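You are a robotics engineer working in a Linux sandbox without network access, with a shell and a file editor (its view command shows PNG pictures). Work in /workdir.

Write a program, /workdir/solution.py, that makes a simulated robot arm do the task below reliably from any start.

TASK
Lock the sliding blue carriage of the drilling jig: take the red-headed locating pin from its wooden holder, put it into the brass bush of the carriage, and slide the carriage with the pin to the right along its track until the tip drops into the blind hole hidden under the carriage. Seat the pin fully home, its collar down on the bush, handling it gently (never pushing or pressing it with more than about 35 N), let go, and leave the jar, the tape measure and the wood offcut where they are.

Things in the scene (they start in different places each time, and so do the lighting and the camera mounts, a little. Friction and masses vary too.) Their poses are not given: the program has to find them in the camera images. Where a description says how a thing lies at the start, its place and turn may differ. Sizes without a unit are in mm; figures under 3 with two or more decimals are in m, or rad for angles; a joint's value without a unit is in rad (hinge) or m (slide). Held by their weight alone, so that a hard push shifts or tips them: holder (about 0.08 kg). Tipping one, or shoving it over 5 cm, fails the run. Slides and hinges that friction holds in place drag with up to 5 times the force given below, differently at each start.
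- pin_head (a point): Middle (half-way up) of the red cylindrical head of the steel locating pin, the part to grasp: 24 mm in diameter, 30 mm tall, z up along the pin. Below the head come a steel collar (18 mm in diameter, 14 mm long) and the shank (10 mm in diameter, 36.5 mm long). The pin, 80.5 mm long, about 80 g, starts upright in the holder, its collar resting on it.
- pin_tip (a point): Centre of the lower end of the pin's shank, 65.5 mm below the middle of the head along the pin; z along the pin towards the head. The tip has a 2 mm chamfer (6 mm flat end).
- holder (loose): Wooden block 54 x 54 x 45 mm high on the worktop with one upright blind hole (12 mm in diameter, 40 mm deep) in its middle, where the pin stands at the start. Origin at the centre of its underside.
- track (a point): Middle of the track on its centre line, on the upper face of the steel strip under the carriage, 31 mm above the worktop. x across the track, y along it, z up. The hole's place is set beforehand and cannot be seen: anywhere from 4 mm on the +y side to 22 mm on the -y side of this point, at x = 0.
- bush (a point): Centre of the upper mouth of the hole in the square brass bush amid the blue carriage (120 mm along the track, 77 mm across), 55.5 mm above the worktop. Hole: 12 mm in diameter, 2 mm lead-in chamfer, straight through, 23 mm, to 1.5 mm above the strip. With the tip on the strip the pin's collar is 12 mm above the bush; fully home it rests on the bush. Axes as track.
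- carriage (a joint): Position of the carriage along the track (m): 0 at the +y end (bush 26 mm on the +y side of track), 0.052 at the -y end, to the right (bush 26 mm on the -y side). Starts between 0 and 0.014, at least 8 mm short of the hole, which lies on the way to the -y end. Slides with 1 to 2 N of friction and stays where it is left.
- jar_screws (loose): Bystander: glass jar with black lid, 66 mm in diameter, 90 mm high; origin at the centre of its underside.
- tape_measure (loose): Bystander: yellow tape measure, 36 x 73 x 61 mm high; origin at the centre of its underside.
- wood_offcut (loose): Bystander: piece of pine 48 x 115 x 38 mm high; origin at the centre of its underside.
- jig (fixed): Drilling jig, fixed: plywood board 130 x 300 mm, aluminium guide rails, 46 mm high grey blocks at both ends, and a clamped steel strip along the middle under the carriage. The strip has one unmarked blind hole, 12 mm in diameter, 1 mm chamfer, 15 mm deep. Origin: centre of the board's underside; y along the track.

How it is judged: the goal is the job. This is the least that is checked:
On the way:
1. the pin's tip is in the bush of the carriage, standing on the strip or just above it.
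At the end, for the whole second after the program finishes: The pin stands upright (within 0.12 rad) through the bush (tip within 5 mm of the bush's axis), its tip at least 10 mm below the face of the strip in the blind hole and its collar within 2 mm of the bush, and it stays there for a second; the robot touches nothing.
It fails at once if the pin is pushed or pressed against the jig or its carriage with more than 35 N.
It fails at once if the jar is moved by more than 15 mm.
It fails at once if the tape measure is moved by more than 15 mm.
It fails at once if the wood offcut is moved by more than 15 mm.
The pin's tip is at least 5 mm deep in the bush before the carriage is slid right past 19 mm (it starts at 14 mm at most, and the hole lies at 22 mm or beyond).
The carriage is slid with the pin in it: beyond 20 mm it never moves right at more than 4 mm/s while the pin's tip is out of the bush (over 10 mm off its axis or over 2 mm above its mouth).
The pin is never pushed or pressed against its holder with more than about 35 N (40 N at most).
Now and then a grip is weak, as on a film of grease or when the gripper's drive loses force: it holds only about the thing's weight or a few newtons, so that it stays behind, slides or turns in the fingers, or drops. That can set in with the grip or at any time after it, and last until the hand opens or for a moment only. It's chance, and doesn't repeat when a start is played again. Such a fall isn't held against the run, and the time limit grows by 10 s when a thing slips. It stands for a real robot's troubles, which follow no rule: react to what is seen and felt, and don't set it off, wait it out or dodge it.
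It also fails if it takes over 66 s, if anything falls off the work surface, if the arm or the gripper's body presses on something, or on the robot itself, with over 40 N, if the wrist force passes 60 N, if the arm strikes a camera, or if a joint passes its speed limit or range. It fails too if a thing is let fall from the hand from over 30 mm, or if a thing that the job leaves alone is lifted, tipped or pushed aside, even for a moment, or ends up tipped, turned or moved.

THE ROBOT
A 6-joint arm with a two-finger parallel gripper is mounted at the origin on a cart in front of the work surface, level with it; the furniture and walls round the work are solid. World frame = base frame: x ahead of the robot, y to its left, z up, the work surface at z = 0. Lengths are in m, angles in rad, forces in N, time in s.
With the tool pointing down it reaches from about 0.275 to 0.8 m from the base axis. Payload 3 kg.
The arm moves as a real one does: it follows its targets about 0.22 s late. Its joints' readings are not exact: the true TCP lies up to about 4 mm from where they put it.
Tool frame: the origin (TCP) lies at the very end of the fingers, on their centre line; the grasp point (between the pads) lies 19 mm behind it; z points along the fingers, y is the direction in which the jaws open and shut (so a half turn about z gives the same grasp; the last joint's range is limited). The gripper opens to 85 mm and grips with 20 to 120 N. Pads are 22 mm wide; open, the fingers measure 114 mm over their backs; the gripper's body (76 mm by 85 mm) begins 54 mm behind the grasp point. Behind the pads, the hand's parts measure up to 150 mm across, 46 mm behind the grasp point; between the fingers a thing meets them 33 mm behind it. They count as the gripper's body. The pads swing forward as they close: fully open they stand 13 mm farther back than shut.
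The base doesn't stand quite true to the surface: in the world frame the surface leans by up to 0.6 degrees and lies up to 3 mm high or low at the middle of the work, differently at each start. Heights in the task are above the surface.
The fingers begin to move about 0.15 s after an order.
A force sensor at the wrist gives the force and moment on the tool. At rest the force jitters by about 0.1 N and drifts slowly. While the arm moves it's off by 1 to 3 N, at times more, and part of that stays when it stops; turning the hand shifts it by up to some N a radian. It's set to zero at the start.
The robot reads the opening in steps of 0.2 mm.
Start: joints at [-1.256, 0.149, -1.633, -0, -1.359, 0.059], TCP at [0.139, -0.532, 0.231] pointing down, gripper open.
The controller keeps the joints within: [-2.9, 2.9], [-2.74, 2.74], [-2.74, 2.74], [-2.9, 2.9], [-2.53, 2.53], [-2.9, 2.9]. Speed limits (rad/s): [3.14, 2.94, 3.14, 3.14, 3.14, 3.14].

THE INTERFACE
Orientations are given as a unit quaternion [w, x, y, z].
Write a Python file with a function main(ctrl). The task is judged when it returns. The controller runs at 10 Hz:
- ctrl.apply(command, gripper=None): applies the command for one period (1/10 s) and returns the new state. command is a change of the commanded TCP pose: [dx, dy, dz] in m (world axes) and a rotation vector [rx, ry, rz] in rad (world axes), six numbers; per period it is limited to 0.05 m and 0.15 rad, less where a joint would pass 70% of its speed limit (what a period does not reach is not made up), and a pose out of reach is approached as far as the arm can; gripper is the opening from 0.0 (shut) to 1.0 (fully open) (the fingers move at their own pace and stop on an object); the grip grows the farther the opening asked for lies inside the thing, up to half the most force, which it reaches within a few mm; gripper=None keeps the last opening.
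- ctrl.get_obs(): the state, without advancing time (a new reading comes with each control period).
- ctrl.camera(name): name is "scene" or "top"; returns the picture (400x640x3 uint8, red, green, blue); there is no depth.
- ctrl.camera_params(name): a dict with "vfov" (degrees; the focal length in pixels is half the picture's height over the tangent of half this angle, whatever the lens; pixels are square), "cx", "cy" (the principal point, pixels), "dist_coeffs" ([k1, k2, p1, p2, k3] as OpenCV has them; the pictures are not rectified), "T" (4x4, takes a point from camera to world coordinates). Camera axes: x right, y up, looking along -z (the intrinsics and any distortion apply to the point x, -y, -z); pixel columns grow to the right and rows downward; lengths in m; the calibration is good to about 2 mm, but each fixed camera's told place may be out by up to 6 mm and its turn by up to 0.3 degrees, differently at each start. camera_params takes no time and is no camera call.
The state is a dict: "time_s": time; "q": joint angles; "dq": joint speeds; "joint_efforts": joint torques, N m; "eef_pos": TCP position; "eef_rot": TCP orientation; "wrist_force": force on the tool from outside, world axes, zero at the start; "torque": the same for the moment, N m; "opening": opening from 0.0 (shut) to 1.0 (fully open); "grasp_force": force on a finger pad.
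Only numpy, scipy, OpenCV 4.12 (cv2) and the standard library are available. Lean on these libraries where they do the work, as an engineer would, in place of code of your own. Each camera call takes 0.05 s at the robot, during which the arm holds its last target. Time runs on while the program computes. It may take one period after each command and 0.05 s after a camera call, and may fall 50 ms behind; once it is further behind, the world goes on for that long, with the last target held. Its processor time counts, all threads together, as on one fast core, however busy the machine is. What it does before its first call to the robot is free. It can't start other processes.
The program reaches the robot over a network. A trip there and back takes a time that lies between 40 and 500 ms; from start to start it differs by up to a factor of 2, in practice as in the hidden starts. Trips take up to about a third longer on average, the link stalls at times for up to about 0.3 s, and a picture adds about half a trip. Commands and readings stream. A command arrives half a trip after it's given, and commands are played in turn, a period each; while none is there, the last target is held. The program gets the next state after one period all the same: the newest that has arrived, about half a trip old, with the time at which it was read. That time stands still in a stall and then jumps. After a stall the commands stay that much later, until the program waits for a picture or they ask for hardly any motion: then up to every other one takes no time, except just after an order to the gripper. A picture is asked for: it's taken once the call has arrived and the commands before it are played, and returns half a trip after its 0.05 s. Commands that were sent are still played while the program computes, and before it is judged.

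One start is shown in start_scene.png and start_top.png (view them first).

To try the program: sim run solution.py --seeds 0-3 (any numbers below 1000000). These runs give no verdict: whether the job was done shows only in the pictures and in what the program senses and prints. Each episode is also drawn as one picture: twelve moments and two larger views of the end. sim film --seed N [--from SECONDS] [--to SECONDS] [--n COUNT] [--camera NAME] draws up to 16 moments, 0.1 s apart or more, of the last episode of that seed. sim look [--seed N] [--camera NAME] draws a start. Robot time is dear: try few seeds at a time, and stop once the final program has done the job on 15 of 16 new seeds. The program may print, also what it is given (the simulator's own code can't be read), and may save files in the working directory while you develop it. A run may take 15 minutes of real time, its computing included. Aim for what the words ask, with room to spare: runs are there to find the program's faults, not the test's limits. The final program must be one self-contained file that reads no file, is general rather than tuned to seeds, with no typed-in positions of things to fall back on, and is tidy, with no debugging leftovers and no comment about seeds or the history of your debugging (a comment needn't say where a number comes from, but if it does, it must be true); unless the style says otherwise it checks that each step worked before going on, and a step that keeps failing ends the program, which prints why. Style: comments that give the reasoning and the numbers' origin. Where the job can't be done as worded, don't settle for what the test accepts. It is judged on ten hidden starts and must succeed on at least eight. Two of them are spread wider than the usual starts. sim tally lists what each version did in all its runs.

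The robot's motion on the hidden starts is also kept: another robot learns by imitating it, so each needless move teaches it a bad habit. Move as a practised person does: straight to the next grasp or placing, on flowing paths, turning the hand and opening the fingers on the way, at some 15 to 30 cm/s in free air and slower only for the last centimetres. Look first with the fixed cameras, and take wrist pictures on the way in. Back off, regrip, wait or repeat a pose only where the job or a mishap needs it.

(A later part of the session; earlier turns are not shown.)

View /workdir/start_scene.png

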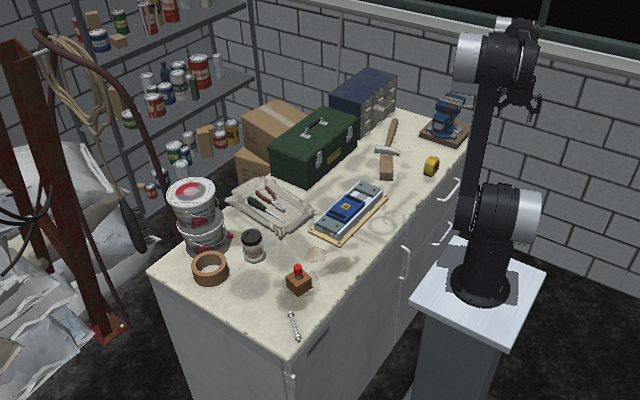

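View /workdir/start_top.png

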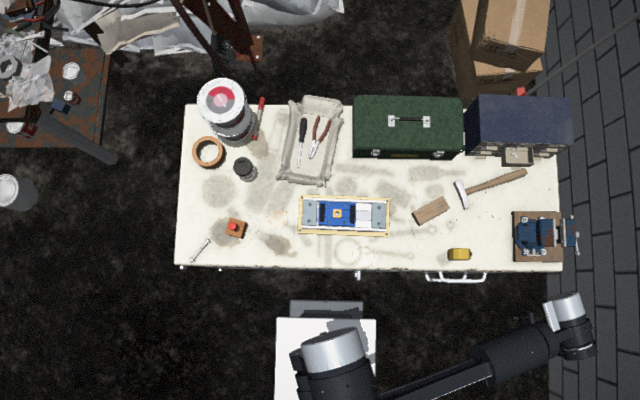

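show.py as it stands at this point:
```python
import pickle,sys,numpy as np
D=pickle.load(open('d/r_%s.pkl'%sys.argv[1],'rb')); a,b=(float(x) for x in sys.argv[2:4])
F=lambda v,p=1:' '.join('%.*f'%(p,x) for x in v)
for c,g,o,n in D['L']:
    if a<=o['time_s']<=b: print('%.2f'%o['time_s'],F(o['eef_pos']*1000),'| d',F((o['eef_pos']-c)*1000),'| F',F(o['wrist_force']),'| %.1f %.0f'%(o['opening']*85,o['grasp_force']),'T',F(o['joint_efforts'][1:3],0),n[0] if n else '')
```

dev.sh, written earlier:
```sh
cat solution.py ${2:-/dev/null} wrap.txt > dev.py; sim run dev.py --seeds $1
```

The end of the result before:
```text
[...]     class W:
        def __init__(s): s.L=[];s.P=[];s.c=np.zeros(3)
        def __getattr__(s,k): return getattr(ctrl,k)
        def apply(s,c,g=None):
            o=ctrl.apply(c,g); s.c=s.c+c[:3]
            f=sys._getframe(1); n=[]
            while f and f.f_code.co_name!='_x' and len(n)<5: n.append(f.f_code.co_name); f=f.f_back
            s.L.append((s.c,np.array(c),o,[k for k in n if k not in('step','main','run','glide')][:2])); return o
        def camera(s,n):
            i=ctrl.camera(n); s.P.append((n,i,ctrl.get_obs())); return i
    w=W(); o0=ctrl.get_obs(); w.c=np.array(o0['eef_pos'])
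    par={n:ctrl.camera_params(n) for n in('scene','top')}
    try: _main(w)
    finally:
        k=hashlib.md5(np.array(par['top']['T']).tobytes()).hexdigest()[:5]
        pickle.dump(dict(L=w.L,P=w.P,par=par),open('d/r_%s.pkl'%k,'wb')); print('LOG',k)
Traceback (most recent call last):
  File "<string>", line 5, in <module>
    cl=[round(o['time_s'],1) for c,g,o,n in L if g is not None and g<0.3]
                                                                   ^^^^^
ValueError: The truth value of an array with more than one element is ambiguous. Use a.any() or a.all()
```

```bash
cd /workdir && python3 -c "
import pickle,glob,numpy as np
for f in sorted(glob.glob('d/r_*.pkl')):
    D=pickle.load(open(f,'rb')); L=D['L']
    cl=[round(L[i][2]['time_s'],1) for i in range(1,len(L)) if L[i][3][:1]==['close'] and L[i-1][3][:1]!=['close']]
    print(f,cl,round(L[-1][2]['time_s'],1))
"
```

```text
d/r_0c706.pkl [6.0, 19.6] 37.5
d/r_1083b.pkl [6.2] 22.4
d/r_1928b.pkl [6.2, 8.2, 23.6, 36.6] 52.7
d/r_282db.pkl [6.4] 22.7
d/r_4837c.pkl [6.7] 25.5
d/r_4cc36.pkl [6.7, 8.8] 28.7
d/r_55db6.pkl [7.0, 9.8, 12.6] 31.4
d/r_75086.pkl [6.5] 23.8
d/r_78c86.pkl [6.4] 7.9
d/r_79caa.pkl [6.3] 24.0
d/r_8123b.pkl [6.2] 22.8
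d/r_8438c.pkl [6.5, 20.6] 28.7
d/r_85a76.pkl [5.8, 19.2] 28.5
d/r_93ecd.pkl [6.5] 21.7
d/r_a1022.pkl [6.1] 21.1
d/r_a56e2.pkl [6.0, 22.0, 24.4, 26.7] 46.3
d/r_eafb0.pkl [6.4] 24.9
d/r_ee73c.pkl [7.0, 9.5] 28.0
d/r_f120c.pkl [6.4, 9.0] 27.7
```

```bash
cd /workdir && python3 show.py 55db6 6.6 14.2; echo; python3 show.py f120c 6 10.6
```

```text
6.62 561.9 430.3 87.3 | d -0.5 2.5 31.5 | F 0.8 0.4 -0.3 | 55.0 0 T -12 9 grip
6.71 561.3 429.8 78.0 | d -1.1 2.1 23.0 | F -0.0 1.3 -0.1 | 55.0 0 T -16 9 grip
6.81 561.0 429.5 68.7 | d -1.4 1.8 13.6 | F 0.0 0.1 -1.5 | 55.0 0 T -18 9 grip
6.90 560.9 429.5 62.5 | d -1.5 1.7 7.5 | F -0.3 0.2 -1.0 | 55.0 0 T -20 9 settle
7.03 560.9 429.4 57.9 | d -1.5 1.6 2.9 | F -0.4 0.7 -0.4 | 55.0 0 T -20 9 close
7.12 561.6 428.6 56.7 | d -0.7 0.9 1.7 | F -0.2 -0.1 -0.3 | 55.0 0 T -18 8 close
7.22 562.2 428.0 56.3 | d -0.1 0.3 1.3 | F -0.0 -0.1 0.2 | 55.0 0 T -17 8 close
7.33 562.5 427.7 56.1 | d 0.1 -0.1 1.0 | F 0.0 0.3 0.1 | 46.6 0 T -17 8 close
7.41 562.6 427.5 55.9 | d 0.2 -0.2 0.9 | F 0.1 -0.0 0.0 | 34.4 0 T -17 8 close
7.52 562.6 427.5 55.9 | d 0.3 -0.2 0.9 | F 0.1 0.5 11.0 | 22.4 60 T -17 8 close
7.61 562.7 427.5 56.0 | d -3.7 -3.3 -7.4 | F 0.1 0.6 8.6 | 22.4 59 T -17 8 carry
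7.72 562.6 427.5 55.9 | d -3.8 -3.3 -9.6 | F 0.5 0.8 4.8 | 22.4 59 T -17 8 carry
7.82 562.6 427.4 55.8 | d -3.8 -3.4 -14.8 | F -0.0 0.3 -0.5 | 23.3 20 T -24 11 carry
7.90 562.6 427.5 55.8 | d -0.5 -0.8 -16.7 | F 0.1 0.1 -0.5 | 23.3 19 T -40 19 carry
8.02 562.6 427.4 55.8 | d -0.5 -0.8 -16.8 | F 0.1 0.2 -0.6 | 23.3 19 T -68 31 open
8.11 563.3 428.0 57.7 | d 0.2 -0.2 -14.9 | F -0.0 0.0 -1.3 | 23.3 19 T -75 34 open
8.21 563.6 428.3 64.3 | d 0.6 0.1 -8.3 | F 0.2 0.8 -0.9 | 23.3 19 T -65 30 open
8.32 563.7 428.4 69.8 | d 0.6 0.1 -2.8 | F 0.0 0.0 0.6 | 30.5 0 T -61 29 open
8.38 563.6 428.3 71.4 | d 0.5 0.0 -1.2 | F -0.3 0.1 0.3 | 40.2 0 T -62 30 take_stock
8.53 563.3 428.0 72.4 | d 0.2 -0.3 -0.2 | F 0.1 0.1 -0.0 | 55.0 0 T -64 31 take_stock
9.03 563.2 428.0 73.1 | d -0.0 -0.4 1.1 | F -0.1 0.4 -0.2 | 55.0 0 T -65 31 grip
9.12 563.2 428.0 73.1 | d -0.7 -0.7 4.3 | F -0.1 0.3 -0.1 | 55.0 0 T -65 31 grip
9.22 563.2 428.0 73.2 | d -1.1 -0.9 10.0 | F 0.0 0.3 0.0 | 55.0 0 T -63 31 grip
9.32 563.3 428.0 73.3 | d -1.0 -0.9 15.4 | F -0.2 0.3 -0.2 | 55.0 0 T -53 31 grip
9.43 563.6 428.3 73.6 | d -0.8 -0.6 18.3 | F -0.2 -0.0 -0.2 | 55.0 0 T -27 30 grip
9.53 563.8 428.5 73.1 | d -0.6 -0.5 18.1 | F -0.0 0.1 0.2 | 55.0 0 T -5 29 grip
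9.62 564.8 429.3 68.1 | d 0.4 0.3 13.1 | F -0.3 0.8 -0.3 | 55.0 0 T -14 27 settle
9.72 565.0 429.4 62.4 | d 0.6 0.5 7.4 | F 0.2 0.4 -0.1 | 55.0 0 T -21 23 settle
9.81 565.0 429.5 59.5 | d 0.6 0.5 4.4 | F 0.0 0.3 -0.4 | 55.0 0 T -21 21 close
9.93 565.1 429.6 57.8 | d 0.8 0.6 2.8 | F -0.3 0.2 -0.2 | 55.0 0 T -19 18 close
10.03 565.3 429.6 57.5 | d 1.0 0.7 2.4 | F -0.3 0.4 -0.3 | 55.0 0 T -17 15 close
10.12 565.8 429.1 57.3 | d 1.4 0.2 2.2 | F 0.1 -0.1 -0.0 | 46.6 0 T -17 13 close
10.22 565.9 429.0 57.1 | d 1.5 0.1 2.1 | F -0.1 0.1 0.0 | 31.9 0 T -17 10 close
10.33 566.0 429.1 57.2 | d 1.6 0.1 2.2 | F -0.3 0.1 8.5 | 22.4 59 T -17 8 close
10.43 566.0 429.1 57.2 | d -2.4 -2.9 -6.1 | F -0.3 0.1 9.4 | 22.4 59 T -17 8 carry
10.52 566.0 429.1 57.2 | d -2.4 -2.9 -8.3 | F -0.4 0.0 9.3 | 22.4 59 T -17 8 carry
10.62 565.9 429.1 57.1 | d -2.4 -2.9 -13.5 | F 0.2 0.3 5.8 | 22.4 60 T -21 10 carry
10.71 565.9 429.0 57.1 | d 0.8 -0.4 -15.5 | F -0.1 -0.2 -1.1 | 23.3 14 T -39 16 carry
10.83 565.9 429.0 57.0 | d 0.8 -0.4 -15.5 | F -0.2 -0.1 -0.6 | 23.6 6 T -69 26 open
10.93 566.2 429.3 58.4 | d 1.1 -0.2 -14.1 | F 0.1 0.8 -0.9 | 23.6 6 T -74 34 open
11.03 565.8 428.9 64.0 | d 0.7 -0.6 -8.6 | F 0.7 0.5 -0.3 | 21.9 60 T -66 31 open
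11.13 565.8 428.9 69.6 | d 0.7 -0.5 -3.0 | F 0.1 0.5 0.8 | 29.1 0 T -61 29 open
11.22 565.9 429.0 71.6 | d 0.8 -0.4 -1.0 | F -0.1 0.2 -0.0 | 41.3 0 T -62 30 take_stock
11.32 565.6 428.8 72.4 | d 0.5 -0.7 -0.2 | F -0.1 0.1 0.0 | 54.7 0 T -64 31 take_stock
11.79 565.5 428.7 73.1 | d 0.3 -0.9 1.1 | F 0.1 -0.0 -0.2 | 55.0 0 T -65 31 grip
11.89 565.5 428.7 73.1 | d 0.0 -1.2 4.3 | F 0.1 0.0 -0.3 | 55.0 0 T -65 31 grip
11.99 565.5 428.7 73.2 | d -0.2 -1.5 10.0 | F 0.1 -0.1 -0.2 | 55.0 0 T -63 31 grip
12.09 565.6 428.8 73.2 | d -0.2 -1.4 15.4 | F 0.0 0.0 -0.2 | 55.0 0 T -54 31 grip
12.18 565.7 428.9 73.4 | d -0.0 -1.4 18.0 | F 0.0 0.1 -0.3 | 55.0 0 T -33 30 grip
12.29 565.9 429.0 73.0 | d 0.1 -1.3 18.0 | F 0.1 -0.0 0.5 | 55.0 0 T -6 29 grip
12.40 567.0 430.0 68.1 | d 1.2 -0.3 13.1 | F -0.4 0.3 -0.5 | 55.0 0 T -13 26 settle
12.50 567.2 430.1 62.7 | d 1.4 -0.1 7.6 | F 0.4 -0.4 -0.7 | 55.0 0 T -20 22 settle
12.59 567.2 430.1 59.5 | d 1.5 -0.1 4.5 | F 0.1 0.3 0.0 | 55.0 0 T -21 19 close
12.69 567.4 430.2 58.1 | d 1.6 -0.0 3.1 | F 0.1 -0.1 0.3 | 55.0 0 T -19 16 close
12.80 567.5 430.4 57.7 | d 1.7 0.1 2.6 | F 0.1 0.4 0.0 | 55.0 0 T -18 12 close
12.91 567.5 430.4 57.5 | d 1.8 0.2 2.4 | F -0.1 0.4 0.1 | 45.5 0 T -17 9 close
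12.99 567.6 430.4 57.4 | d 1.8 0.2 2.3 | F -0.2 0.5 0.2 | 33.0 0 T -17 6 close
13.09 567.5 430.4 57.3 | d 1.8 0.1 2.3 | F -0.0 1.1 15.0 | 22.4 59 T -17 4 close
13.19 567.5 430.4 57.4 | d -2.2 -2.9 -6.0 | F 0.1 0.9 12.6 | 22.4 59 T -17 4 carry
13.31 567.5 430.4 57.3 | d -2.3 -2.9 -8.2 | F 0.1 0.9 12.7 | 22.4 59 T -17 4 carry
13.40 567.5 430.4 57.3 | d -2.2 -2.9 -13.3 | F -0.0 0.8 12.6 | 22.4 59 T -26 8 carry
13.50 567.5 430.4 57.4 | d 1.1 -0.4 -15.2 | F 0.0 1.0 12.6 | 22.4 59 T -42 16 carry
13.61 567.5 430.4 57.4 | d 1.1 -0.4 -27.1 | F 0.2 1.0 12.7 | 22.4 59 T -61 23 carry
13.69 567.5 430.4 57.7 | d 1.1 -0.4 -41.1 | F -0.0 -0.1 -1.1 | 22.4 59 T -70 28 carry
13.81 565.9 429.0 61.4 | d -0.6 -1.8 -52.7 | F 0.2 -0.2 -2.0 | 22.4 59 T -77 35 carry
13.89 565.6 428.8 69.1 | d -0.7 -1.6 -59.3 | F 0.0 -1.1 -1.6 | 22.4 59 T -75 34 carry
13.99 566.4 429.5 82.5 | d 0.9 1.6 -57.8 | F 0.6 0.6 -1.6 | 22.4 59 T -71 33 carry
14.10 567.0 430.0 98.8 | d 3.5 8.3 -50.1 | F 0.6 1.0 -1.7 | 22.4 59 T -68 32 carry
14.18 567.1 430.0 111.3 | d 7.2 19.2 -42.7 | F 0.1 -0.6 -0.6 | 22.4 59 T -68 31 carry

6.00 497.8 191.9 87.8 | d 2.2 0.5 32.6 | F 0.2 -0.8 0.0 | 55.0 0 T 2 7 grip
6.08 496.8 191.5 78.2 | d 1.1 0.1 23.8 | F 0.5 -0.3 -0.0 | 55.0 0 T -2 8 grip
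6.19 496.1 191.2 67.7 | d 0.4 -0.2 13.3 | F -0.1 -1.0 -0.4 | 55.0 0 T -6 8 grip
6.30 495.8 191.1 60.6 | d 0.2 -0.3 6.2 | F -0.7 -0.1 -0.5 | 55.0 0 T -8 7 settle
6.39 495.8 191.0 57.5 | d 0.1 -0.3 3.1 | F -0.1 -0.0 -0.2 | 55.0 0 T -8 7 close
6.49 495.8 191.1 56.1 | d 0.2 -0.3 1.7 | F 0.3 -0.2 -0.1 | 55.0 0 T -6 7 close
6.59 495.9 191.2 55.6 | d 0.3 -0.2 1.2 | F 0.1 0.0 0.2 | 55.0 0 T -5 6 close
6.70 495.9 191.2 55.4 | d 0.3 -0.2 1.0 | F 0.2 -0.1 0.2 | 45.5 0 T -4 6 close
6.80 495.9 191.1 55.2 | d 0.2 -0.3 0.8 | F 0.1 -0.3 0.0 | 30.7 0 T -4 6 close
6.90 495.9 191.1 55.2 | d 0.3 -0.2 0.9 | F -0.4 -0.4 11.1 | 22.4 59 T -4 6 close
7.00 496.0 191.2 55.3 | d -4.9 -2.2 -6.0 | F -0.3 -0.3 11.4 | 22.4 59 T -4 6 carry
7.09 495.9 191.1 55.1 | d -5.0 -2.3 -8.2 | F 0.3 -0.4 1.6 | 22.4 59 T -4 6 carry
7.17 495.8 191.1 55.1 | d -5.0 -2.3 -13.3 | F -0.1 -0.3 -0.7 | 23.6 9 T -10 9 carry
7.30 495.9 191.1 55.1 | d -0.7 -0.6 -8.0 | F 0.1 -0.3 -0.6 | 23.6 8 T -36 20 open
7.40 495.9 191.1 55.3 | d -0.7 -0.6 -7.8 | F -0.0 -0.9 -0.9 | 23.6 8 T -60 31 open
7.48 497.1 191.7 57.8 | d 0.5 -0.1 -5.3 | F 0.3 -0.3 -0.7 | 23.6 8 T -53 30 open
7.60 497.4 191.8 61.8 | d 0.8 0.1 -1.3 | F 0.0 -0.3 0.0 | 33.0 0 T -46 27 open
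7.70 497.0 191.6 62.7 | d 0.4 -0.1 -0.4 | F 0.0 -0.4 -0.0 | 48.0 0 T -49 28 take_stock
7.80 496.6 191.5 62.9 | d 0.0 -0.3 -0.2 | F -0.1 -0.1 0.0 | 55.0 0 T -50 29 take_stock
8.26 496.7 191.5 63.6 | d 0.0 -0.4 1.1 | F 0.2 0.3 -0.1 | 55.0 0 T -50 28 grip
8.36 497.0 191.6 63.8 | d 0.3 -0.7 4.4 | F 0.1 -0.0 -0.1 | 55.0 0 T -50 29 grip
8.47 497.0 191.7 63.9 | d 0.3 -0.7 8.0 | F 0.0 -0.1 -0.0 | 55.0 0 T -48 29 grip
8.57 497.0 191.7 63.9 | d 0.2 -0.7 9.4 | F 0.1 -0.3 -0.1 | 55.0 0 T -38 28 grip
8.63 497.0 191.6 63.8 | d 0.3 -0.7 9.5 | F 0.1 -0.2 -0.2 | 55.0 0 T -23 28 grip
8.77 497.1 191.7 63.5 | d 0.4 -0.7 9.1 | F 0.3 -0.1 0.2 | 55.0 0 T 4 25 settle
8.87 498.0 192.1 60.8 | d 1.3 -0.3 6.4 | F 0.5 -0.3 0.3 | 55.0 0 T -3 23 settle
8.96 497.9 192.1 58.3 | d 1.1 -0.3 3.9 | F -0.1 0.1 0.3 | 55.0 0 T -7 22 close
9.07 497.6 192.5 56.7 | d 0.8 0.2 2.3 | F -0.0 -0.2 0.2 | 55.0 0 T -6 20 close
9.18 497.6 192.7 56.2 | d 0.8 0.4 1.8 | F 0.1 0.1 0.3 | 55.0 0 T -5 18 close
9.26 497.6 192.8 56.0 | d 0.9 0.4 1.7 | F 0.2 -0.1 0.2 | 49.2 0 T -5 16 close
9.28 497.6 192.8 56.0 | d 0.9 0.4 1.6 | F 0.1 -0.1 0.1 | 45.5 0 T -5 16 close
9.47 497.7 192.8 55.9 | d 1.0 0.4 1.6 | F -0.8 -0.4 12.5 | 22.4 59 T -4 13 close
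9.57 497.7 192.8 55.9 | d -4.2 -1.6 -5.3 | F -0.9 -0.6 11.7 | 22.4 59 T -4 13 carry
9.68 497.7 192.8 55.9 | d -4.2 -1.6 -7.5 | F -0.9 -0.6 11.7 | 22.4 59 T -4 13 carry
9.77 497.7 192.8 55.9 | d -4.2 -1.6 -12.5 | F -1.0 -0.7 11.6 | 22.4 59 T -5 13 carry
9.88 497.7 192.8 55.9 | d 0.1 0.1 -15.7 | F -0.9 -0.6 11.6 | 22.4 59 T -22 21 carry
9.97 497.7 192.8 56.0 | d 0.1 0.1 -27.6 | F -1.2 -0.8 10.9 | 22.4 59 T -40 27 carry
10.06 498.0 192.9 56.1 | d 0.4 0.2 -41.7 | F -0.1 -0.7 -1.0 | 22.4 59 T -60 30 carry
10.15 498.5 193.2 59.2 | d 0.8 0.4 -54.0 | F 0.3 -0.1 -0.8 | 22.4 59 T -60 30 carry
10.28 497.6 192.7 68.8 | d -0.1 0.4 -58.7 | F -0.2 -0.9 -2.1 | 22.4 59 T -59 31 carry
10.37 497.6 192.7 78.9 | d -0.4 3.1 -60.5 | F -0.8 -0.3 -0.7 | 22.4 59 T -58 32 carry
10.47 497.8 192.8 92.4 | d -0.7 9.7 -55.6 | F 0.2 0.8 -1.4 | 22.4 59 T -55 31 carry
10.56 498.0 192.9 105.7 | d -1.4 21.1 -47.3 | F -0.7 -0.2 -0.3 | 22.4 59 T -53 31 carry
```

```bash
cd /workdir && sim run solution.py --seeds 108-111
```

```text
seed 108: stopped at 76.00 s: out of time (76.0 s, 0.06 s of it while the program computed)
  peaks (forces smoothed over 0.04 s; joint_speed as a share of its limit): {'wrist_N': 26.17, 'joint_speed': 0.37}
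  printed:
    Recovering: no hole is felt along the track.
    Recovering: the tip is caught on the hole's far rim.
    Recovering: no hole is felt along the track.
    Recovering: the carriage does not slide back.
    Recovering: the collar is not felt on the bush.
seed 109: ran (25.41 s)
  peaks (forces smoothed over 0.04 s; joint_speed as a share of its limit): {'wrist_N': 21.38, 'joint_speed': 0.26}
  printed:
    The pin is home and the carriage is locked.
seed 110: ran (30.9 s)
  peaks (forces smoothed over 0.04 s; joint_speed as a share of its limit): {'wrist_N': 21.9, 'joint_speed': 0.25}
  printed:
    Recovering: the grip has gone weak.
    Recovering: the grip has gone weak.
    The pin is home and the carriage is locked.
seed 111: ran (26.44 s, 0.07 s of it while the program computed)
  peaks (forces smoothed over 0.04 s; joint_speed as a share of its limit): {'wrist_N': 28.89, 'joint_speed': 0.24}
  printed:
    Recovering: the grip has gone weak.
    The pin is home and the carriage is locked.
seed 108 drawn, picture: /workdir/pics/film_51_108.png
seed 109 drawn, picture: /workdir/pics/film_51_109.png
seed 110 drawn, picture: /workdir/pics/film_51_110.png
seed 111 drawn, picture: /workdir/pics/film_51_111.png
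4 run
```

View /workdir/pics/film_51_108.png

```bash
cd /workdir && sh dev.sh 108; grep -n DEBUG dbg.py
```

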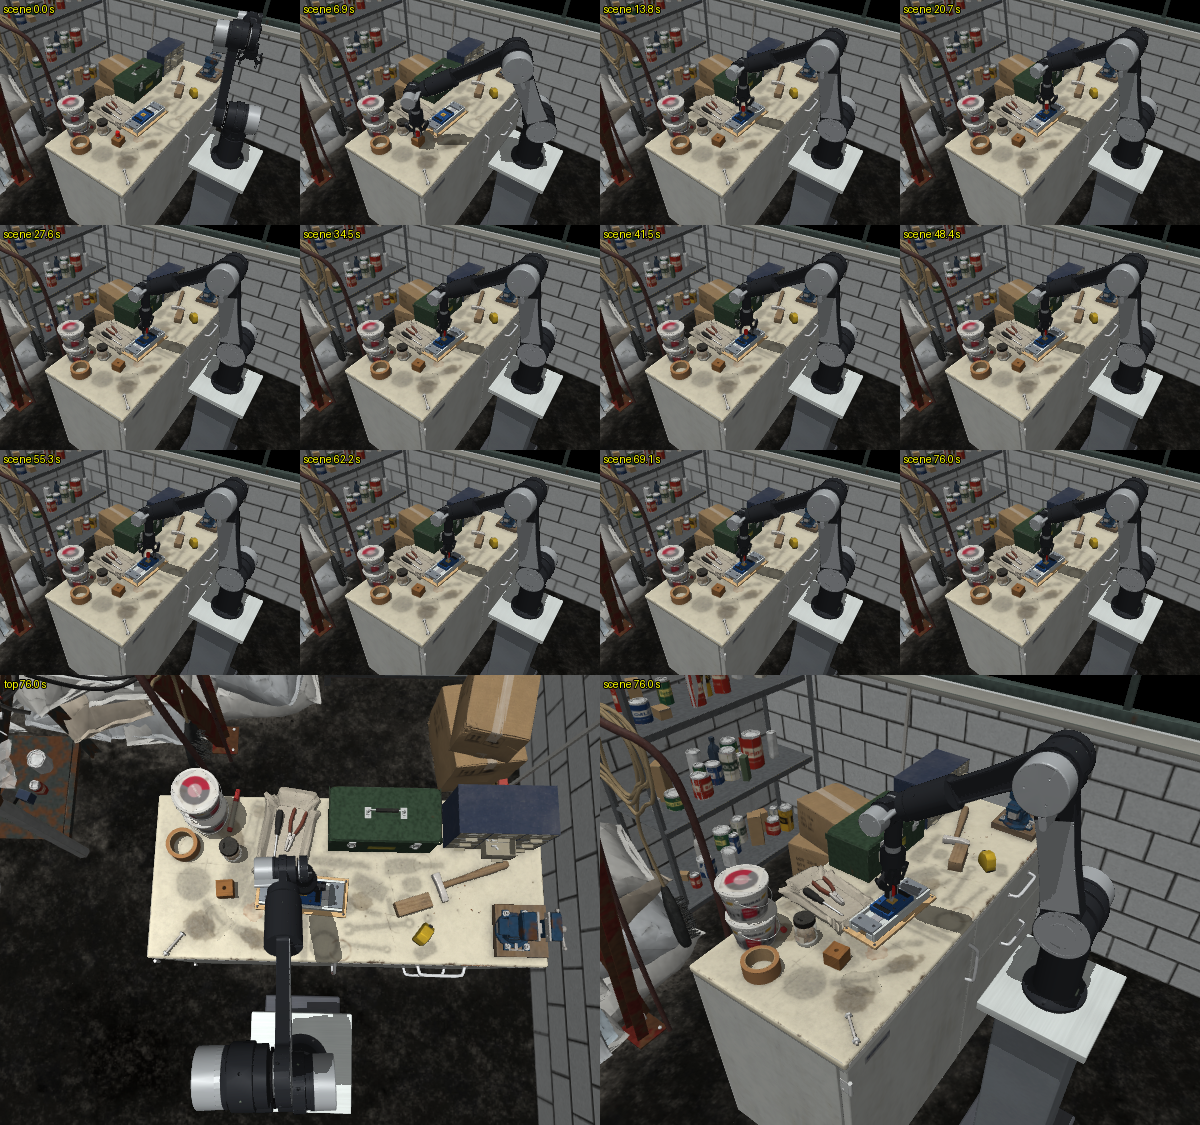

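```text
seed 108: ran (27.5 s, 0.17 s of it while the program computed)
  peaks (forces smoothed over 0.04 s; joint_speed as a share of its limit): {'wrist_N': 24.21, 'joint_speed': 0.37}
  printed:
    bush [  8. 825.] pin [  3. 221.] i [3.1  0.25] i [2.15 0.28] i [-0.4  -1.53] i [-0.49 -0.6 ] [reach 0.5] i [ 1.76 -0.23] [grip 5.0] [carry 6.7] i [ 0.3  -0.28] [insert 9.6] delta [ -0.7   0.2 -30.6] [land 13.4] Recovering: the grip has gone weak.
    [take_stock 13.5] carriage 5.4 5.5 0.98
    in bush 11.5
    [grip 14.4] [resume 16.4] [land 16.4] strip 0.0 lat 1.2 out 0 left 14 [slide 16.9] probe 21.1 at 19.8 [seat 21.6] depth 11.6 F [-3.6 14.2 13.3] [withdraw 24.0] carriage 29.6 31.0 0.97
    in bush 2.3
    The pin is home and the carriage is locked.
    LOG 9c641
seed 108 drawn, picture: /workdir/pics/film_52_108.png
1 run
290:        print(what, np.round(sorted(p[0]*1000 for p in pairs)[:2]), end=' ')  # DEBUG
300:        print('i', np.round(value - predicted, 2), end=' ')  # DEBUG
387:        print('carriage %.1f %.1f %.2f' % (self.carriage*1000, places[np.argmax(score)]*1000, max(score)))  # DEBUG
400:        print('in bush %.1f' % (height*1000))  # DEBUG
605:                print('[%s %.1f]' % (stage.__name__, self.arm.obs['time_s']), end=' ')  # DEBUG
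699:            print('delta', np.round(delta*1000, 1), end=' ')  # DEBUG
729:        print('strip %.1f lat %.1f out %d' % ((arm.pos[2]-self.strip)*1000, np.hypot(*arm.force[:2]), outward), end=' ')  # DEBUG
739:        print('left %.0f' % left, end=' ')  # DEBUG
793:            print('probe %.1f at %.1f' % (survey.carriage*1000, arm.obs['time_s']), end=' ')  # DEBUG
820:        print('depth %.1f F' % ((self.strip - arm.pos[2])*1000), np.round(arm.force, 1), end=' ')  # DEBUG
```

```bash
cd /workdir && python3 show.py 9c641 10.5 24.5
```

```text
10.55 534.7 26.0 113.3 | d 0.3 -0.7 8.9 | F -0.2 -0.2 -1.5 | 23.3 17 T -5 8 hurry_down
10.67 534.3 26.3 108.7 | d -0.0 -0.3 4.8 | F 0.2 0.2 -1.3 | 23.3 17 T -6 8 hurry_down
10.75 534.4 26.4 107.0 | d -0.0 -0.3 3.5 | F 0.4 0.3 -0.8 | 23.3 17 T -5 8 feel_down
10.84 534.4 26.4 105.9 | d 0.1 -0.3 2.9 | F 0.1 -0.0 -0.8 | 23.3 17 T -5 8 feel_down
10.93 534.5 26.4 105.3 | d 0.1 -0.3 2.7 | F 0.1 -0.4 -0.8 | 23.3 17 T -4 8 feel_down
11.06 534.5 26.4 104.6 | d 0.1 -0.3 2.5 | F 0.2 -0.2 -0.7 | 23.3 17 T -4 7 feel_down
11.16 534.5 26.4 104.1 | d 0.1 -0.3 2.4 | F 0.3 -0.1 -0.8 | 23.3 17 T -4 8 feel_down
11.27 534.4 26.4 103.5 | d 0.1 -0.3 2.3 | F 0.3 -0.0 -0.8 | 23.3 17 T -4 7 feel_down
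11.37 534.4 26.4 103.1 | d 0.1 -0.3 2.2 | F 0.1 -0.1 -0.9 | 23.3 17 T -4 7 feel_down
11.46 534.4 26.4 102.7 | d 0.0 -0.3 2.3 | F 0.1 0.1 -0.8 | 23.3 17 T -4 8 feel_down
11.56 534.4 26.4 102.2 | d 0.0 -0.3 2.2 | F 0.2 0.0 -0.8 | 23.3 17 T -4 7 feel_down
11.66 534.4 26.4 101.7 | d 0.0 -0.3 2.2 | F 0.3 -0.4 -0.8 | 23.3 17 T -4 7 feel_down
11.76 534.4 26.4 101.3 | d 0.0 -0.3 2.3 | F 0.3 -0.2 -0.8 | 23.3 17 T -4 7 feel_down
11.86 534.4 26.4 100.8 | d 0.0 -0.3 2.3 | F -0.1 -0.2 -0.8 | 23.3 17 T -4 7 feel_down
11.97 534.4 26.4 100.3 | d 0.0 -0.3 2.2 | F 0.2 -0.2 -0.6 | 23.3 17 T -4 7 feel_down
12.03 534.4 26.4 100.1 | d 0.0 -0.3 2.4 | F 0.0 -0.2 -0.8 | 23.3 17 T -4 7 feel_down
12.16 534.4 26.4 99.5 | d 0.0 -0.3 2.2 | F 0.1 -0.2 -0.8 | 23.3 17 T -4 7 feel_down
12.25 534.4 26.4 99.1 | d 0.0 -0.3 2.3 | F 0.2 -0.1 -0.9 | 23.3 17 T -4 7 feel_down
12.33 534.4 26.4 98.7 | d 0.0 -0.3 2.4 | F 0.3 0.1 -0.9 | 23.3 17 T -4 7 feel_down
12.47 534.4 26.4 98.1 | d 0.0 -0.3 2.2 | F -0.1 -0.1 -1.1 | 23.3 17 T -4 7 feel_down
12.53 534.4 26.4 97.8 | d 0.0 -0.3 2.4 | F 0.2 -0.0 -0.8 | 23.3 17 T -4 7 feel_down
12.67 534.4 26.4 97.2 | d 0.0 -0.3 2.2 | F 0.2 0.0 -0.6 | 23.3 17 T -4 7 feel_down
12.73 534.4 26.4 96.9 | d 0.0 -0.3 3.4 | F 0.2 -0.1 -1.0 | 23.3 17 T -4 7 hurry_down
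12.85 534.4 26.4 96.4 | d 0.0 -0.2 5.9 | F 0.0 -0.1 -0.7 | 23.3 17 T -4 7 hurry_down
12.86 534.4 26.4 96.3 | d 0.0 -0.3 10.3 | F -0.0 -0.1 -1.0 | 23.3 17 T -4 7 hurry_down
13.06 534.5 26.4 94.8 | d 0.1 -0.2 12.4 | F -0.0 -0.4 -0.8 | 23.3 17 T -2 7 hurry_down
13.15 534.5 26.4 93.1 | d 0.1 -0.2 12.3 | F 0.4 -0.3 -1.0 | 23.3 17 T -2 7 hurry_down
13.25 534.5 26.4 90.4 | d 0.1 -0.3 10.3 | F -0.1 -0.8 -0.8 | 23.3 17 T -2 7 hurry_down
13.37 534.4 26.4 86.4 | d 0.0 -0.3 6.7 | F 0.1 -0.2 -1.0 | 23.3 17 T -4 7 hurry_down
13.46 534.3 26.4 83.7 | d -1.4 -0.3 0.7 | F -0.1 -0.3 -0.7 | 23.3 17 T -6 8 feel_down
13.55 534.3 26.3 82.0 | d -1.4 -0.4 -1.0 | F -0.2 -0.1 -1.1 | 23.3 17 T -6 7 open
13.65 534.3 26.3 81.1 | d -1.4 -0.4 -1.9 | F 0.2 -0.2 -1.1 | 23.3 17 T -8 7 open
13.77 534.5 26.4 80.8 | d -0.1 -0.3 0.8 | F 0.1 -0.3 -0.9 | 23.3 17 T -24 7 open
13.86 534.6 26.4 80.7 | d -0.0 -0.3 0.7 | F -0.1 -0.1 0.0 | 29.3 0 T -35 7 open
13.95 534.7 26.4 80.6 | d 0.1 -0.3 0.6 | F -0.1 -0.2 -0.0 | 42.7 0 T -40 7 take_stock
14.03 534.7 26.4 80.6 | d 0.1 -0.3 0.6 | F 0.1 -0.1 0.3 | 54.3 0 T -36 7 take_stock
14.53 534.7 26.1 80.7 | d 0.3 -0.6 1.0 | F 0.4 -0.7 0.2 | 55.0 0 T -12 21 grip
14.64 534.6 25.9 80.6 | d 0.5 -0.9 2.4 | F 0.0 -0.5 0.2 | 55.0 0 T -6 25 grip
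14.75 533.9 25.9 80.6 | d -0.2 -0.9 3.8 | F 0.1 -0.4 -0.2 | 55.0 0 T 1 27 grip
14.85 533.7 25.8 80.1 | d -0.4 -0.9 3.6 | F -0.0 0.4 -0.4 | 55.0 0 T -3 28 grip
14.94 533.3 25.8 79.1 | d -0.8 -1.0 2.5 | F 0.3 -0.0 -0.7 | 55.0 0 T -4 27 grip
15.03 532.9 25.8 78.2 | d -1.1 -1.0 1.7 | F 0.0 -0.6 -0.3 | 55.0 0 T -5 27 grip
15.15 532.7 25.7 77.6 | d -1.4 -1.1 1.1 | F 0.6 -0.0 0.5 | 55.0 0 T -5 25 grip
15.25 532.7 25.7 77.4 | d -1.4 -1.1 0.9 | F -1.2 -0.6 0.2 | 55.0 0 T -4 25 grip
15.33 532.6 25.7 77.4 | d -1.4 -1.1 0.9 | F -0.0 -0.4 0.5 | 55.0 0 T -4 25 grip
15.45 532.6 25.7 77.4 | d -1.4 -1.1 0.8 | F 1.2 -0.4 1.4 | 55.0 0 T -4 24 grip
15.53 532.6 25.7 77.4 | d -1.4 -1.1 0.8 | F 0.2 -0.6 -0.3 | 55.0 0 T -4 24 grip
15.63 532.6 25.7 77.4 | d -1.4 -1.1 0.9 | F 0.4 -0.5 -1.1 | 55.0 0 T -5 24 grip
15.74 532.6 25.7 77.4 | d -1.4 -1.1 0.9 | F -0.5 0.2 0.0 | 55.0 0 T -5 24 grip
15.85 532.6 25.7 77.4 | d -1.4 -1.1 0.9 | F 0.3 0.3 -0.1 | 55.0 0 T -5 24 grip
15.94 532.6 25.7 77.4 | d -1.4 -1.1 0.9 | F -0.6 0.2 -0.3 | 55.0 0 T -5 24 close
16.04 532.7 25.8 77.4 | d -1.3 -1.0 0.9 | F 0.1 -0.0 -0.4 | 55.0 0 T -5 24 close
16.15 533.6 25.8 77.4 | d -0.4 -1.0 0.9 | F -0.2 -0.4 0.2 | 55.0 0 T -5 23 close
16.23 533.9 25.9 77.4 | d -0.2 -0.9 0.9 | F 0.0 -0.3 0.1 | 45.5 0 T -5 23 close
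16.32 534.1 25.9 77.4 | d 0.0 -0.9 0.9 | F -0.2 -0.1 0.3 | 30.7 0 T -5 22 close
16.43 534.3 25.9 77.5 | d 0.3 -0.8 1.0 | F -0.6 0.7 11.3 | 22.9 58 T -4 22 close
16.54 534.3 25.9 77.5 | d -1.1 -0.9 -2.7 | F -0.6 0.4 11.8 | 22.9 58 T -4 22 land
16.64 534.4 25.9 77.5 | d -1.1 -0.9 -2.6 | F -0.7 0.6 11.8 | 22.9 58 T -4 22 land
16.75 534.3 25.9 77.5 | d -1.1 -0.9 -2.7 | F -0.7 0.6 11.8 | 22.9 58 T -16 22 land
16.84 534.3 25.9 77.5 | d 0.0 -0.9 0.3 | F -0.7 0.5 11.8 | 22.9 58 T -27 22 land
16.94 534.3 25.9 77.5 | d -0.6 -0.9 -1.4 | F -0.6 0.5 11.8 | 22.9 58 T -32 22 land
17.05 534.3 25.9 77.5 | d -0.6 -0.6 -1.4 | F -0.7 0.6 11.9 | 22.9 58 T -25 22 drag
17.15 534.4 25.9 77.5 | d -0.6 -0.0 -1.4 | F -0.8 0.5 11.8 | 22.9 58 T -22 22 drag
17.22 534.3 25.9 77.5 | d -0.5 0.9 -1.4 | F -0.8 0.6 11.9 | 22.9 58 T -23 22 drag
17.34 534.3 25.9 77.5 | d -0.4 1.8 -1.4 | F -0.6 0.6 11.7 | 22.9 58 T -25 22 drag
17.44 534.4 25.9 77.5 | d -0.4 2.7 -1.4 | F -0.7 0.6 12.0 | 22.9 58 T -26 21 drag
17.53 534.3 25.9 77.5 | d -0.3 3.6 -1.4 | F -0.6 0.6 11.9 | 22.9 58 T -27 20 drag
17.64 534.4 25.9 77.5 | d -0.2 4.5 -1.4 | F -0.6 0.8 11.9 | 22.9 58 T -28 20 drag
17.73 534.3 25.9 77.5 | d -0.2 5.4 -1.4 | F -0.8 0.8 12.0 | 22.9 58 T -29 19 drag
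17.85 534.3 25.9 77.5 | d -0.1 6.3 -1.4 | F -0.6 1.2 12.2 | 22.9 58 T -31 18 drag
17.95 534.3 25.9 77.5 | d -0.1 7.1 -1.4 | F -0.6 2.4 12.1 | 22.9 59 T -32 18 drag
18.05 534.4 25.2 77.5 | d 0.0 7.4 -1.4 | F -0.6 5.1 11.9 | 22.9 61 T -33 17 drag
18.13 534.4 24.6 77.5 | d 0.1 7.7 -1.4 | F -0.8 4.8 11.8 | 22.9 61 T -34 16 drag
18.23 534.4 23.8 77.5 | d 0.2 7.7 -1.4 | F -0.9 5.3 11.6 | 22.9 61 T -35 16 drag
18.35 534.5 22.8 77.5 | d 0.3 7.6 -1.4 | F -1.1 4.9 11.5 | 22.9 61 T -36 15 drag
18.43 534.5 22.0 77.5 | d 0.4 7.8 -1.4 | F -1.6 4.9 11.2 | 22.9 61 T -37 14 drag
18.55 534.5 21.0 77.5 | d 0.5 7.6 -1.4 | F -1.8 4.9 11.1 | 22.9 61 T -38 14 drag
18.63 534.6 20.2 77.5 | d 0.6 7.8 -1.3 | F -2.3 5.0 10.9 | 22.9 61 T -39 13 drag
18.75 534.6 19.2 77.5 | d 0.7 7.6 -1.3 | F -2.2 5.2 11.1 | 22.9 61 T -40 12 drag
18.85 534.6 18.3 77.5 | d 0.8 7.6 -1.3 | F -2.1 5.2 10.6 | 22.9 61 T -41 11 drag
18.94 534.6 17.5 77.5 | d 0.9 7.7 -1.3 | F -2.0 5.2 10.5 | 22.9 61 T -42 11 drag
19.05 534.6 16.5 77.5 | d 1.0 7.6 -1.3 | F -2.5 5.2 10.5 | 22.9 61 T -43 10 drag
19.14 534.7 15.7 77.5 | d 1.1 7.7 -1.2 | F -2.4 5.1 9.9 | 22.9 61 T -44 9 drag
19.24 534.7 14.8 77.5 | d 1.1 7.7 -1.2 | F -2.7 5.1 10.3 | 22.9 61 T -45 9 drag
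19.35 534.7 13.9 77.5 | d 1.2 7.7 -1.2 | F -3.1 5.0 10.0 | 22.9 61 T -46 8 drag
19.44 534.7 13.0 77.5 | d 1.3 7.7 -1.1 | F -3.2 5.1 9.6 | 22.9 61 T -47 7 drag
19.55 534.7 12.0 77.4 | d 1.4 7.6 -1.1 | F -3.2 4.7 9.5 | 22.9 61 T -47 7 drag
19.62 534.8 11.4 77.5 | d 1.5 7.9 -1.0 | F -3.1 4.7 8.9 | 22.9 61 T -48 6 drag
19.74 534.8 10.2 77.4 | d 1.5 7.6 -1.0 | F -3.4 4.2 6.7 | 22.9 60 T -49 5 drag
19.84 534.7 9.3 77.4 | d 1.6 7.5 -1.0 | F -3.8 3.7 5.1 | 22.9 60 T -50 4 drag
19.93 534.6 8.4 77.3 | d 1.4 6.6 -0.7 | F -3.1 3.8 7.5 | 22.9 60 T -51 6 feel_down
20.05 534.6 7.4 77.1 | d 1.5 5.6 -0.8 | F -3.0 3.9 6.9 | 22.9 60 T -51 5 feel_down
20.14 534.3 6.5 76.7 | d 1.2 4.7 -1.0 | F -2.4 2.4 2.5 | 22.9 58 T -55 6 feel_down
20.24 534.0 5.2 76.7 | d 0.9 3.4 -0.5 | F -1.9 2.7 -0.9 | 22.9 58 T -52 7 feel_down
20.32 533.6 4.0 77.0 | d 0.5 2.2 0.2 | F -1.3 2.3 -2.9 | 22.9 59 T -51 9 feel_down
20.44 533.4 2.5 77.6 | d 0.3 0.7 1.3 | F -0.8 2.6 -3.1 | 22.9 59 T -50 8 feel_down
20.55 533.3 1.7 77.7 | d 0.3 -0.1 1.8 | F -1.0 2.5 -2.8 | 22.9 59 T -51 8 feel_down
20.65 533.3 1.5 77.6 | d 0.3 -0.4 2.2 | F -1.5 2.5 -0.9 | 22.9 59 T -50 8 feel_down
20.74 533.3 1.3 77.5 | d 0.4 -0.5 2.5 | F -1.7 2.6 1.3 | 22.9 59 T -49 7 feel_down
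20.84 533.4 1.3 77.2 | d 0.4 -0.5 2.7 | F -1.9 2.6 1.9 | 22.9 59 T -48 7 feel_down
20.93 533.4 1.3 76.8 | d 0.4 -0.5 2.7 | F -2.0 2.8 2.7 | 22.9 59 T -48 7 feel_down
21.02 533.4 1.3 76.5 | d 0.5 -0.5 2.8 | F -1.6 3.6 4.4 | 22.9 60 T -47 6 feel_down
21.13 533.6 1.3 76.1 | d 0.7 -0.5 2.9 | F -1.8 4.7 7.5 | 22.9 61 T -47 5 feel_down
21.24 533.7 1.4 75.8 | d 0.9 -0.5 2.7 | F -2.2 5.5 10.2 | 22.9 62 T -47 4 feel_down
21.33 533.9 1.4 75.6 | d 1.1 -0.4 2.7 | F -2.4 6.7 12.0 | 22.9 63 T -47 3 feel_down
21.43 533.6 1.6 74.8 | d 0.8 -0.2 2.1 | F -1.3 6.4 1.2 | 22.9 63 T -47 7 feel_down
21.54 533.2 1.8 74.0 | d 0.4 0.0 1.7 | F -0.9 7.9 1.8 | 22.9 63 T -47 7 feel_down
21.64 533.2 1.8 73.9 | d 0.4 0.0 2.0 | F -1.1 7.9 2.1 | 22.9 64 T -47 6 feel_down
21.74 533.3 1.8 73.7 | d 0.5 -0.0 2.5 | F -1.2 8.1 2.3 | 22.9 64 T -47 6 feel_down
21.83 533.3 1.8 73.4 | d 0.5 0.0 2.8 | F -1.3 8.2 2.3 | 22.9 64 T -47 6 feel_down
21.92 533.2 1.8 73.1 | d 0.6 0.0 3.1 | F -1.3 8.4 2.1 | 22.9 64 T -46 6 feel_down
22.04 533.2 1.8 72.5 | d 0.6 0.0 3.1 | F -1.4 9.0 2.5 | 22.9 64 T -46 6 feel_down
22.14 533.2 1.9 72.0 | d 0.6 0.1 3.2 | F -1.5 9.6 2.5 | 22.9 64 T -46 6 feel_down
22.24 533.2 1.9 71.4 | d 0.6 0.0 3.2 | F -1.2 9.7 2.4 | 22.9 65 T -46 6 feel_down
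22.35 533.2 1.9 70.8 | d 0.6 0.0 3.2 | F -1.3 10.1 2.5 | 22.9 65 T -46 6 feel_down
22.45 533.1 1.9 70.2 | d 0.6 0.0 3.2 | F -1.3 10.7 2.6 | 22.9 65 T -46 6 feel_down
22.54 533.1 1.9 69.7 | d 0.7 0.1 3.3 | F -1.1 11.3 2.7 | 22.9 65 T -46 6 feel_down
22.64 533.1 1.9 69.1 | d 0.7 0.1 3.3 | F -1.5 11.6 2.9 | 22.9 66 T -46 6 feel_down
22.74 533.1 1.9 68.5 | d 0.7 0.1 2.9 | F -1.4 12.3 3.3 | 22.9 66 T -46 6 feel_down
22.83 533.1 1.9 68.0 | d 0.7 0.1 2.7 | F -1.5 12.1 3.3 | 22.9 66 T -46 5 feel_down
22.94 533.1 1.9 67.4 | d 0.7 0.1 2.3 | F -1.5 12.7 3.3 | 22.9 66 T -45 6 feel_down
23.04 533.0 1.9 67.0 | d 0.6 0.1 2.1 | F -1.6 13.4 3.6 | 22.9 67 T -45 5 feel_down
23.13 533.0 1.9 66.7 | d 0.7 0.1 2.1 | F -1.6 13.4 3.7 | 22.9 67 T -45 5 feel_down
23.24 533.0 1.9 66.4 | d 0.7 0.1 2.1 | F -1.5 13.9 3.6 | 22.9 67 T -45 5 feel_down
23.34 533.1 1.9 66.2 | d 0.7 0.1 2.1 | F -1.7 13.7 5.4 | 22.9 67 T -45 5 feel_down
23.44 533.1 1.9 66.1 | d 0.8 0.1 2.2 | F -2.3 13.8 8.0 | 22.9 67 T -45 4 feel_down
23.54 533.2 1.9 66.0 | d 0.9 0.1 2.4 | F -3.0 13.5 10.3 | 22.9 67 T -45 3 feel_down
23.65 533.3 1.9 65.9 | d 1.0 0.1 2.5 | F -3.5 13.9 13.3 | 22.9 68 T -45 2 feel_down
23.71 533.4 1.9 65.9 | d 1.1 0.1 2.4 | F -3.9 13.8 14.7 | 22.9 68 T -45 2 open
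23.83 533.5 1.9 65.8 | d 1.2 0.1 2.3 | F -4.7 14.1 18.1 | 22.9 68 T -45 1 open
23.95 533.5 1.9 65.8 | d 1.2 0.1 2.3 | F -4.6 13.9 15.7 | 22.9 68 T -41 2 open
24.04 533.5 1.6 65.5 | d 1.2 -0.2 2.0 | F -0.6 -1.4 -0.2 | 27.5 0 T -41 5 open
24.12 533.2 1.7 64.9 | d 0.9 -0.1 0.9 | F -0.1 -0.2 0.5 | 38.6 0 T -40 7 withdraw
24.24 532.9 1.6 64.6 | d 0.6 -0.2 -2.4 | F -0.1 -0.5 -0.0 | 54.7 0 T -37 7 withdraw
24.34 532.9 1.6 64.6 | d 0.6 -0.2 -9.4 | F -0.1 -0.4 -0.0 | 55.0 0 T -34 7 withdraw
24.45 532.9 1.6 64.6 | d 0.6 -0.2 -20.3 | F -0.0 -0.5 -0.1 | 55.0 0 T -37 8 withdraw
```

```bash
cd /workdir && cp d/r_9c641.pkl d/r_108a.pkl && sh dev.sh 108
```

```text
seed 108: ran (55.93 s, 0.24 s of it while the program computed)
  peaks (forces smoothed over 0.04 s; joint_speed as a share of its limit): {'wrist_N': 25.52, 'joint_speed': 0.37}
  printed:
    bush [  8. 825.] pin [  3. 221.] i [3.1  0.25] i [2.15 0.28] i [-0.4  -1.53] i [-0.49 -0.6 ] [reach 0.6] i [ 1.76 -0.23] [grip 5.0] [carry 6.7] i [ 0.36 -0.26] [insert 9.6] delta [ -0.5   0.2 -30.6] [land 13.4] strip -1.0 lat 1.4 out 0 left 14 [slide 15.6] probe 25.8 at 19.1 Recovering: no hole is felt along the track.
    [take_stock 22.3] carriage 51.4 52.0 0.96
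    in bush 9.7
    [grip 23.2] [resume 25.2] [land 28.3] strip 0.2 lat 13.2 out 0 left 35 [slide 34.2] probe 26.5 at 37.3 Recovering: the tip is caught on the hole's far rim.
    [take_stock 38.3] carriage 30.4 31.0 0.98
    in bush 10.6
    [grip 40.4] [resume 42.5] [land 44.4] strip 4.1 lat 7.8 out 0 left 23 [slide 47.2] probe 26.5 at 49.2 [seat 50.2] depth 11.4 F [-7.9  8.6 10.8] [withdraw 52.2] carriage 30.8 30.5 0.97
    in bush 2.7
    The pin is home and the carriage is locked.
    LOG 9c641
seed 108 drawn, picture: /workdir/pics/film_53_108.png
1 run
```

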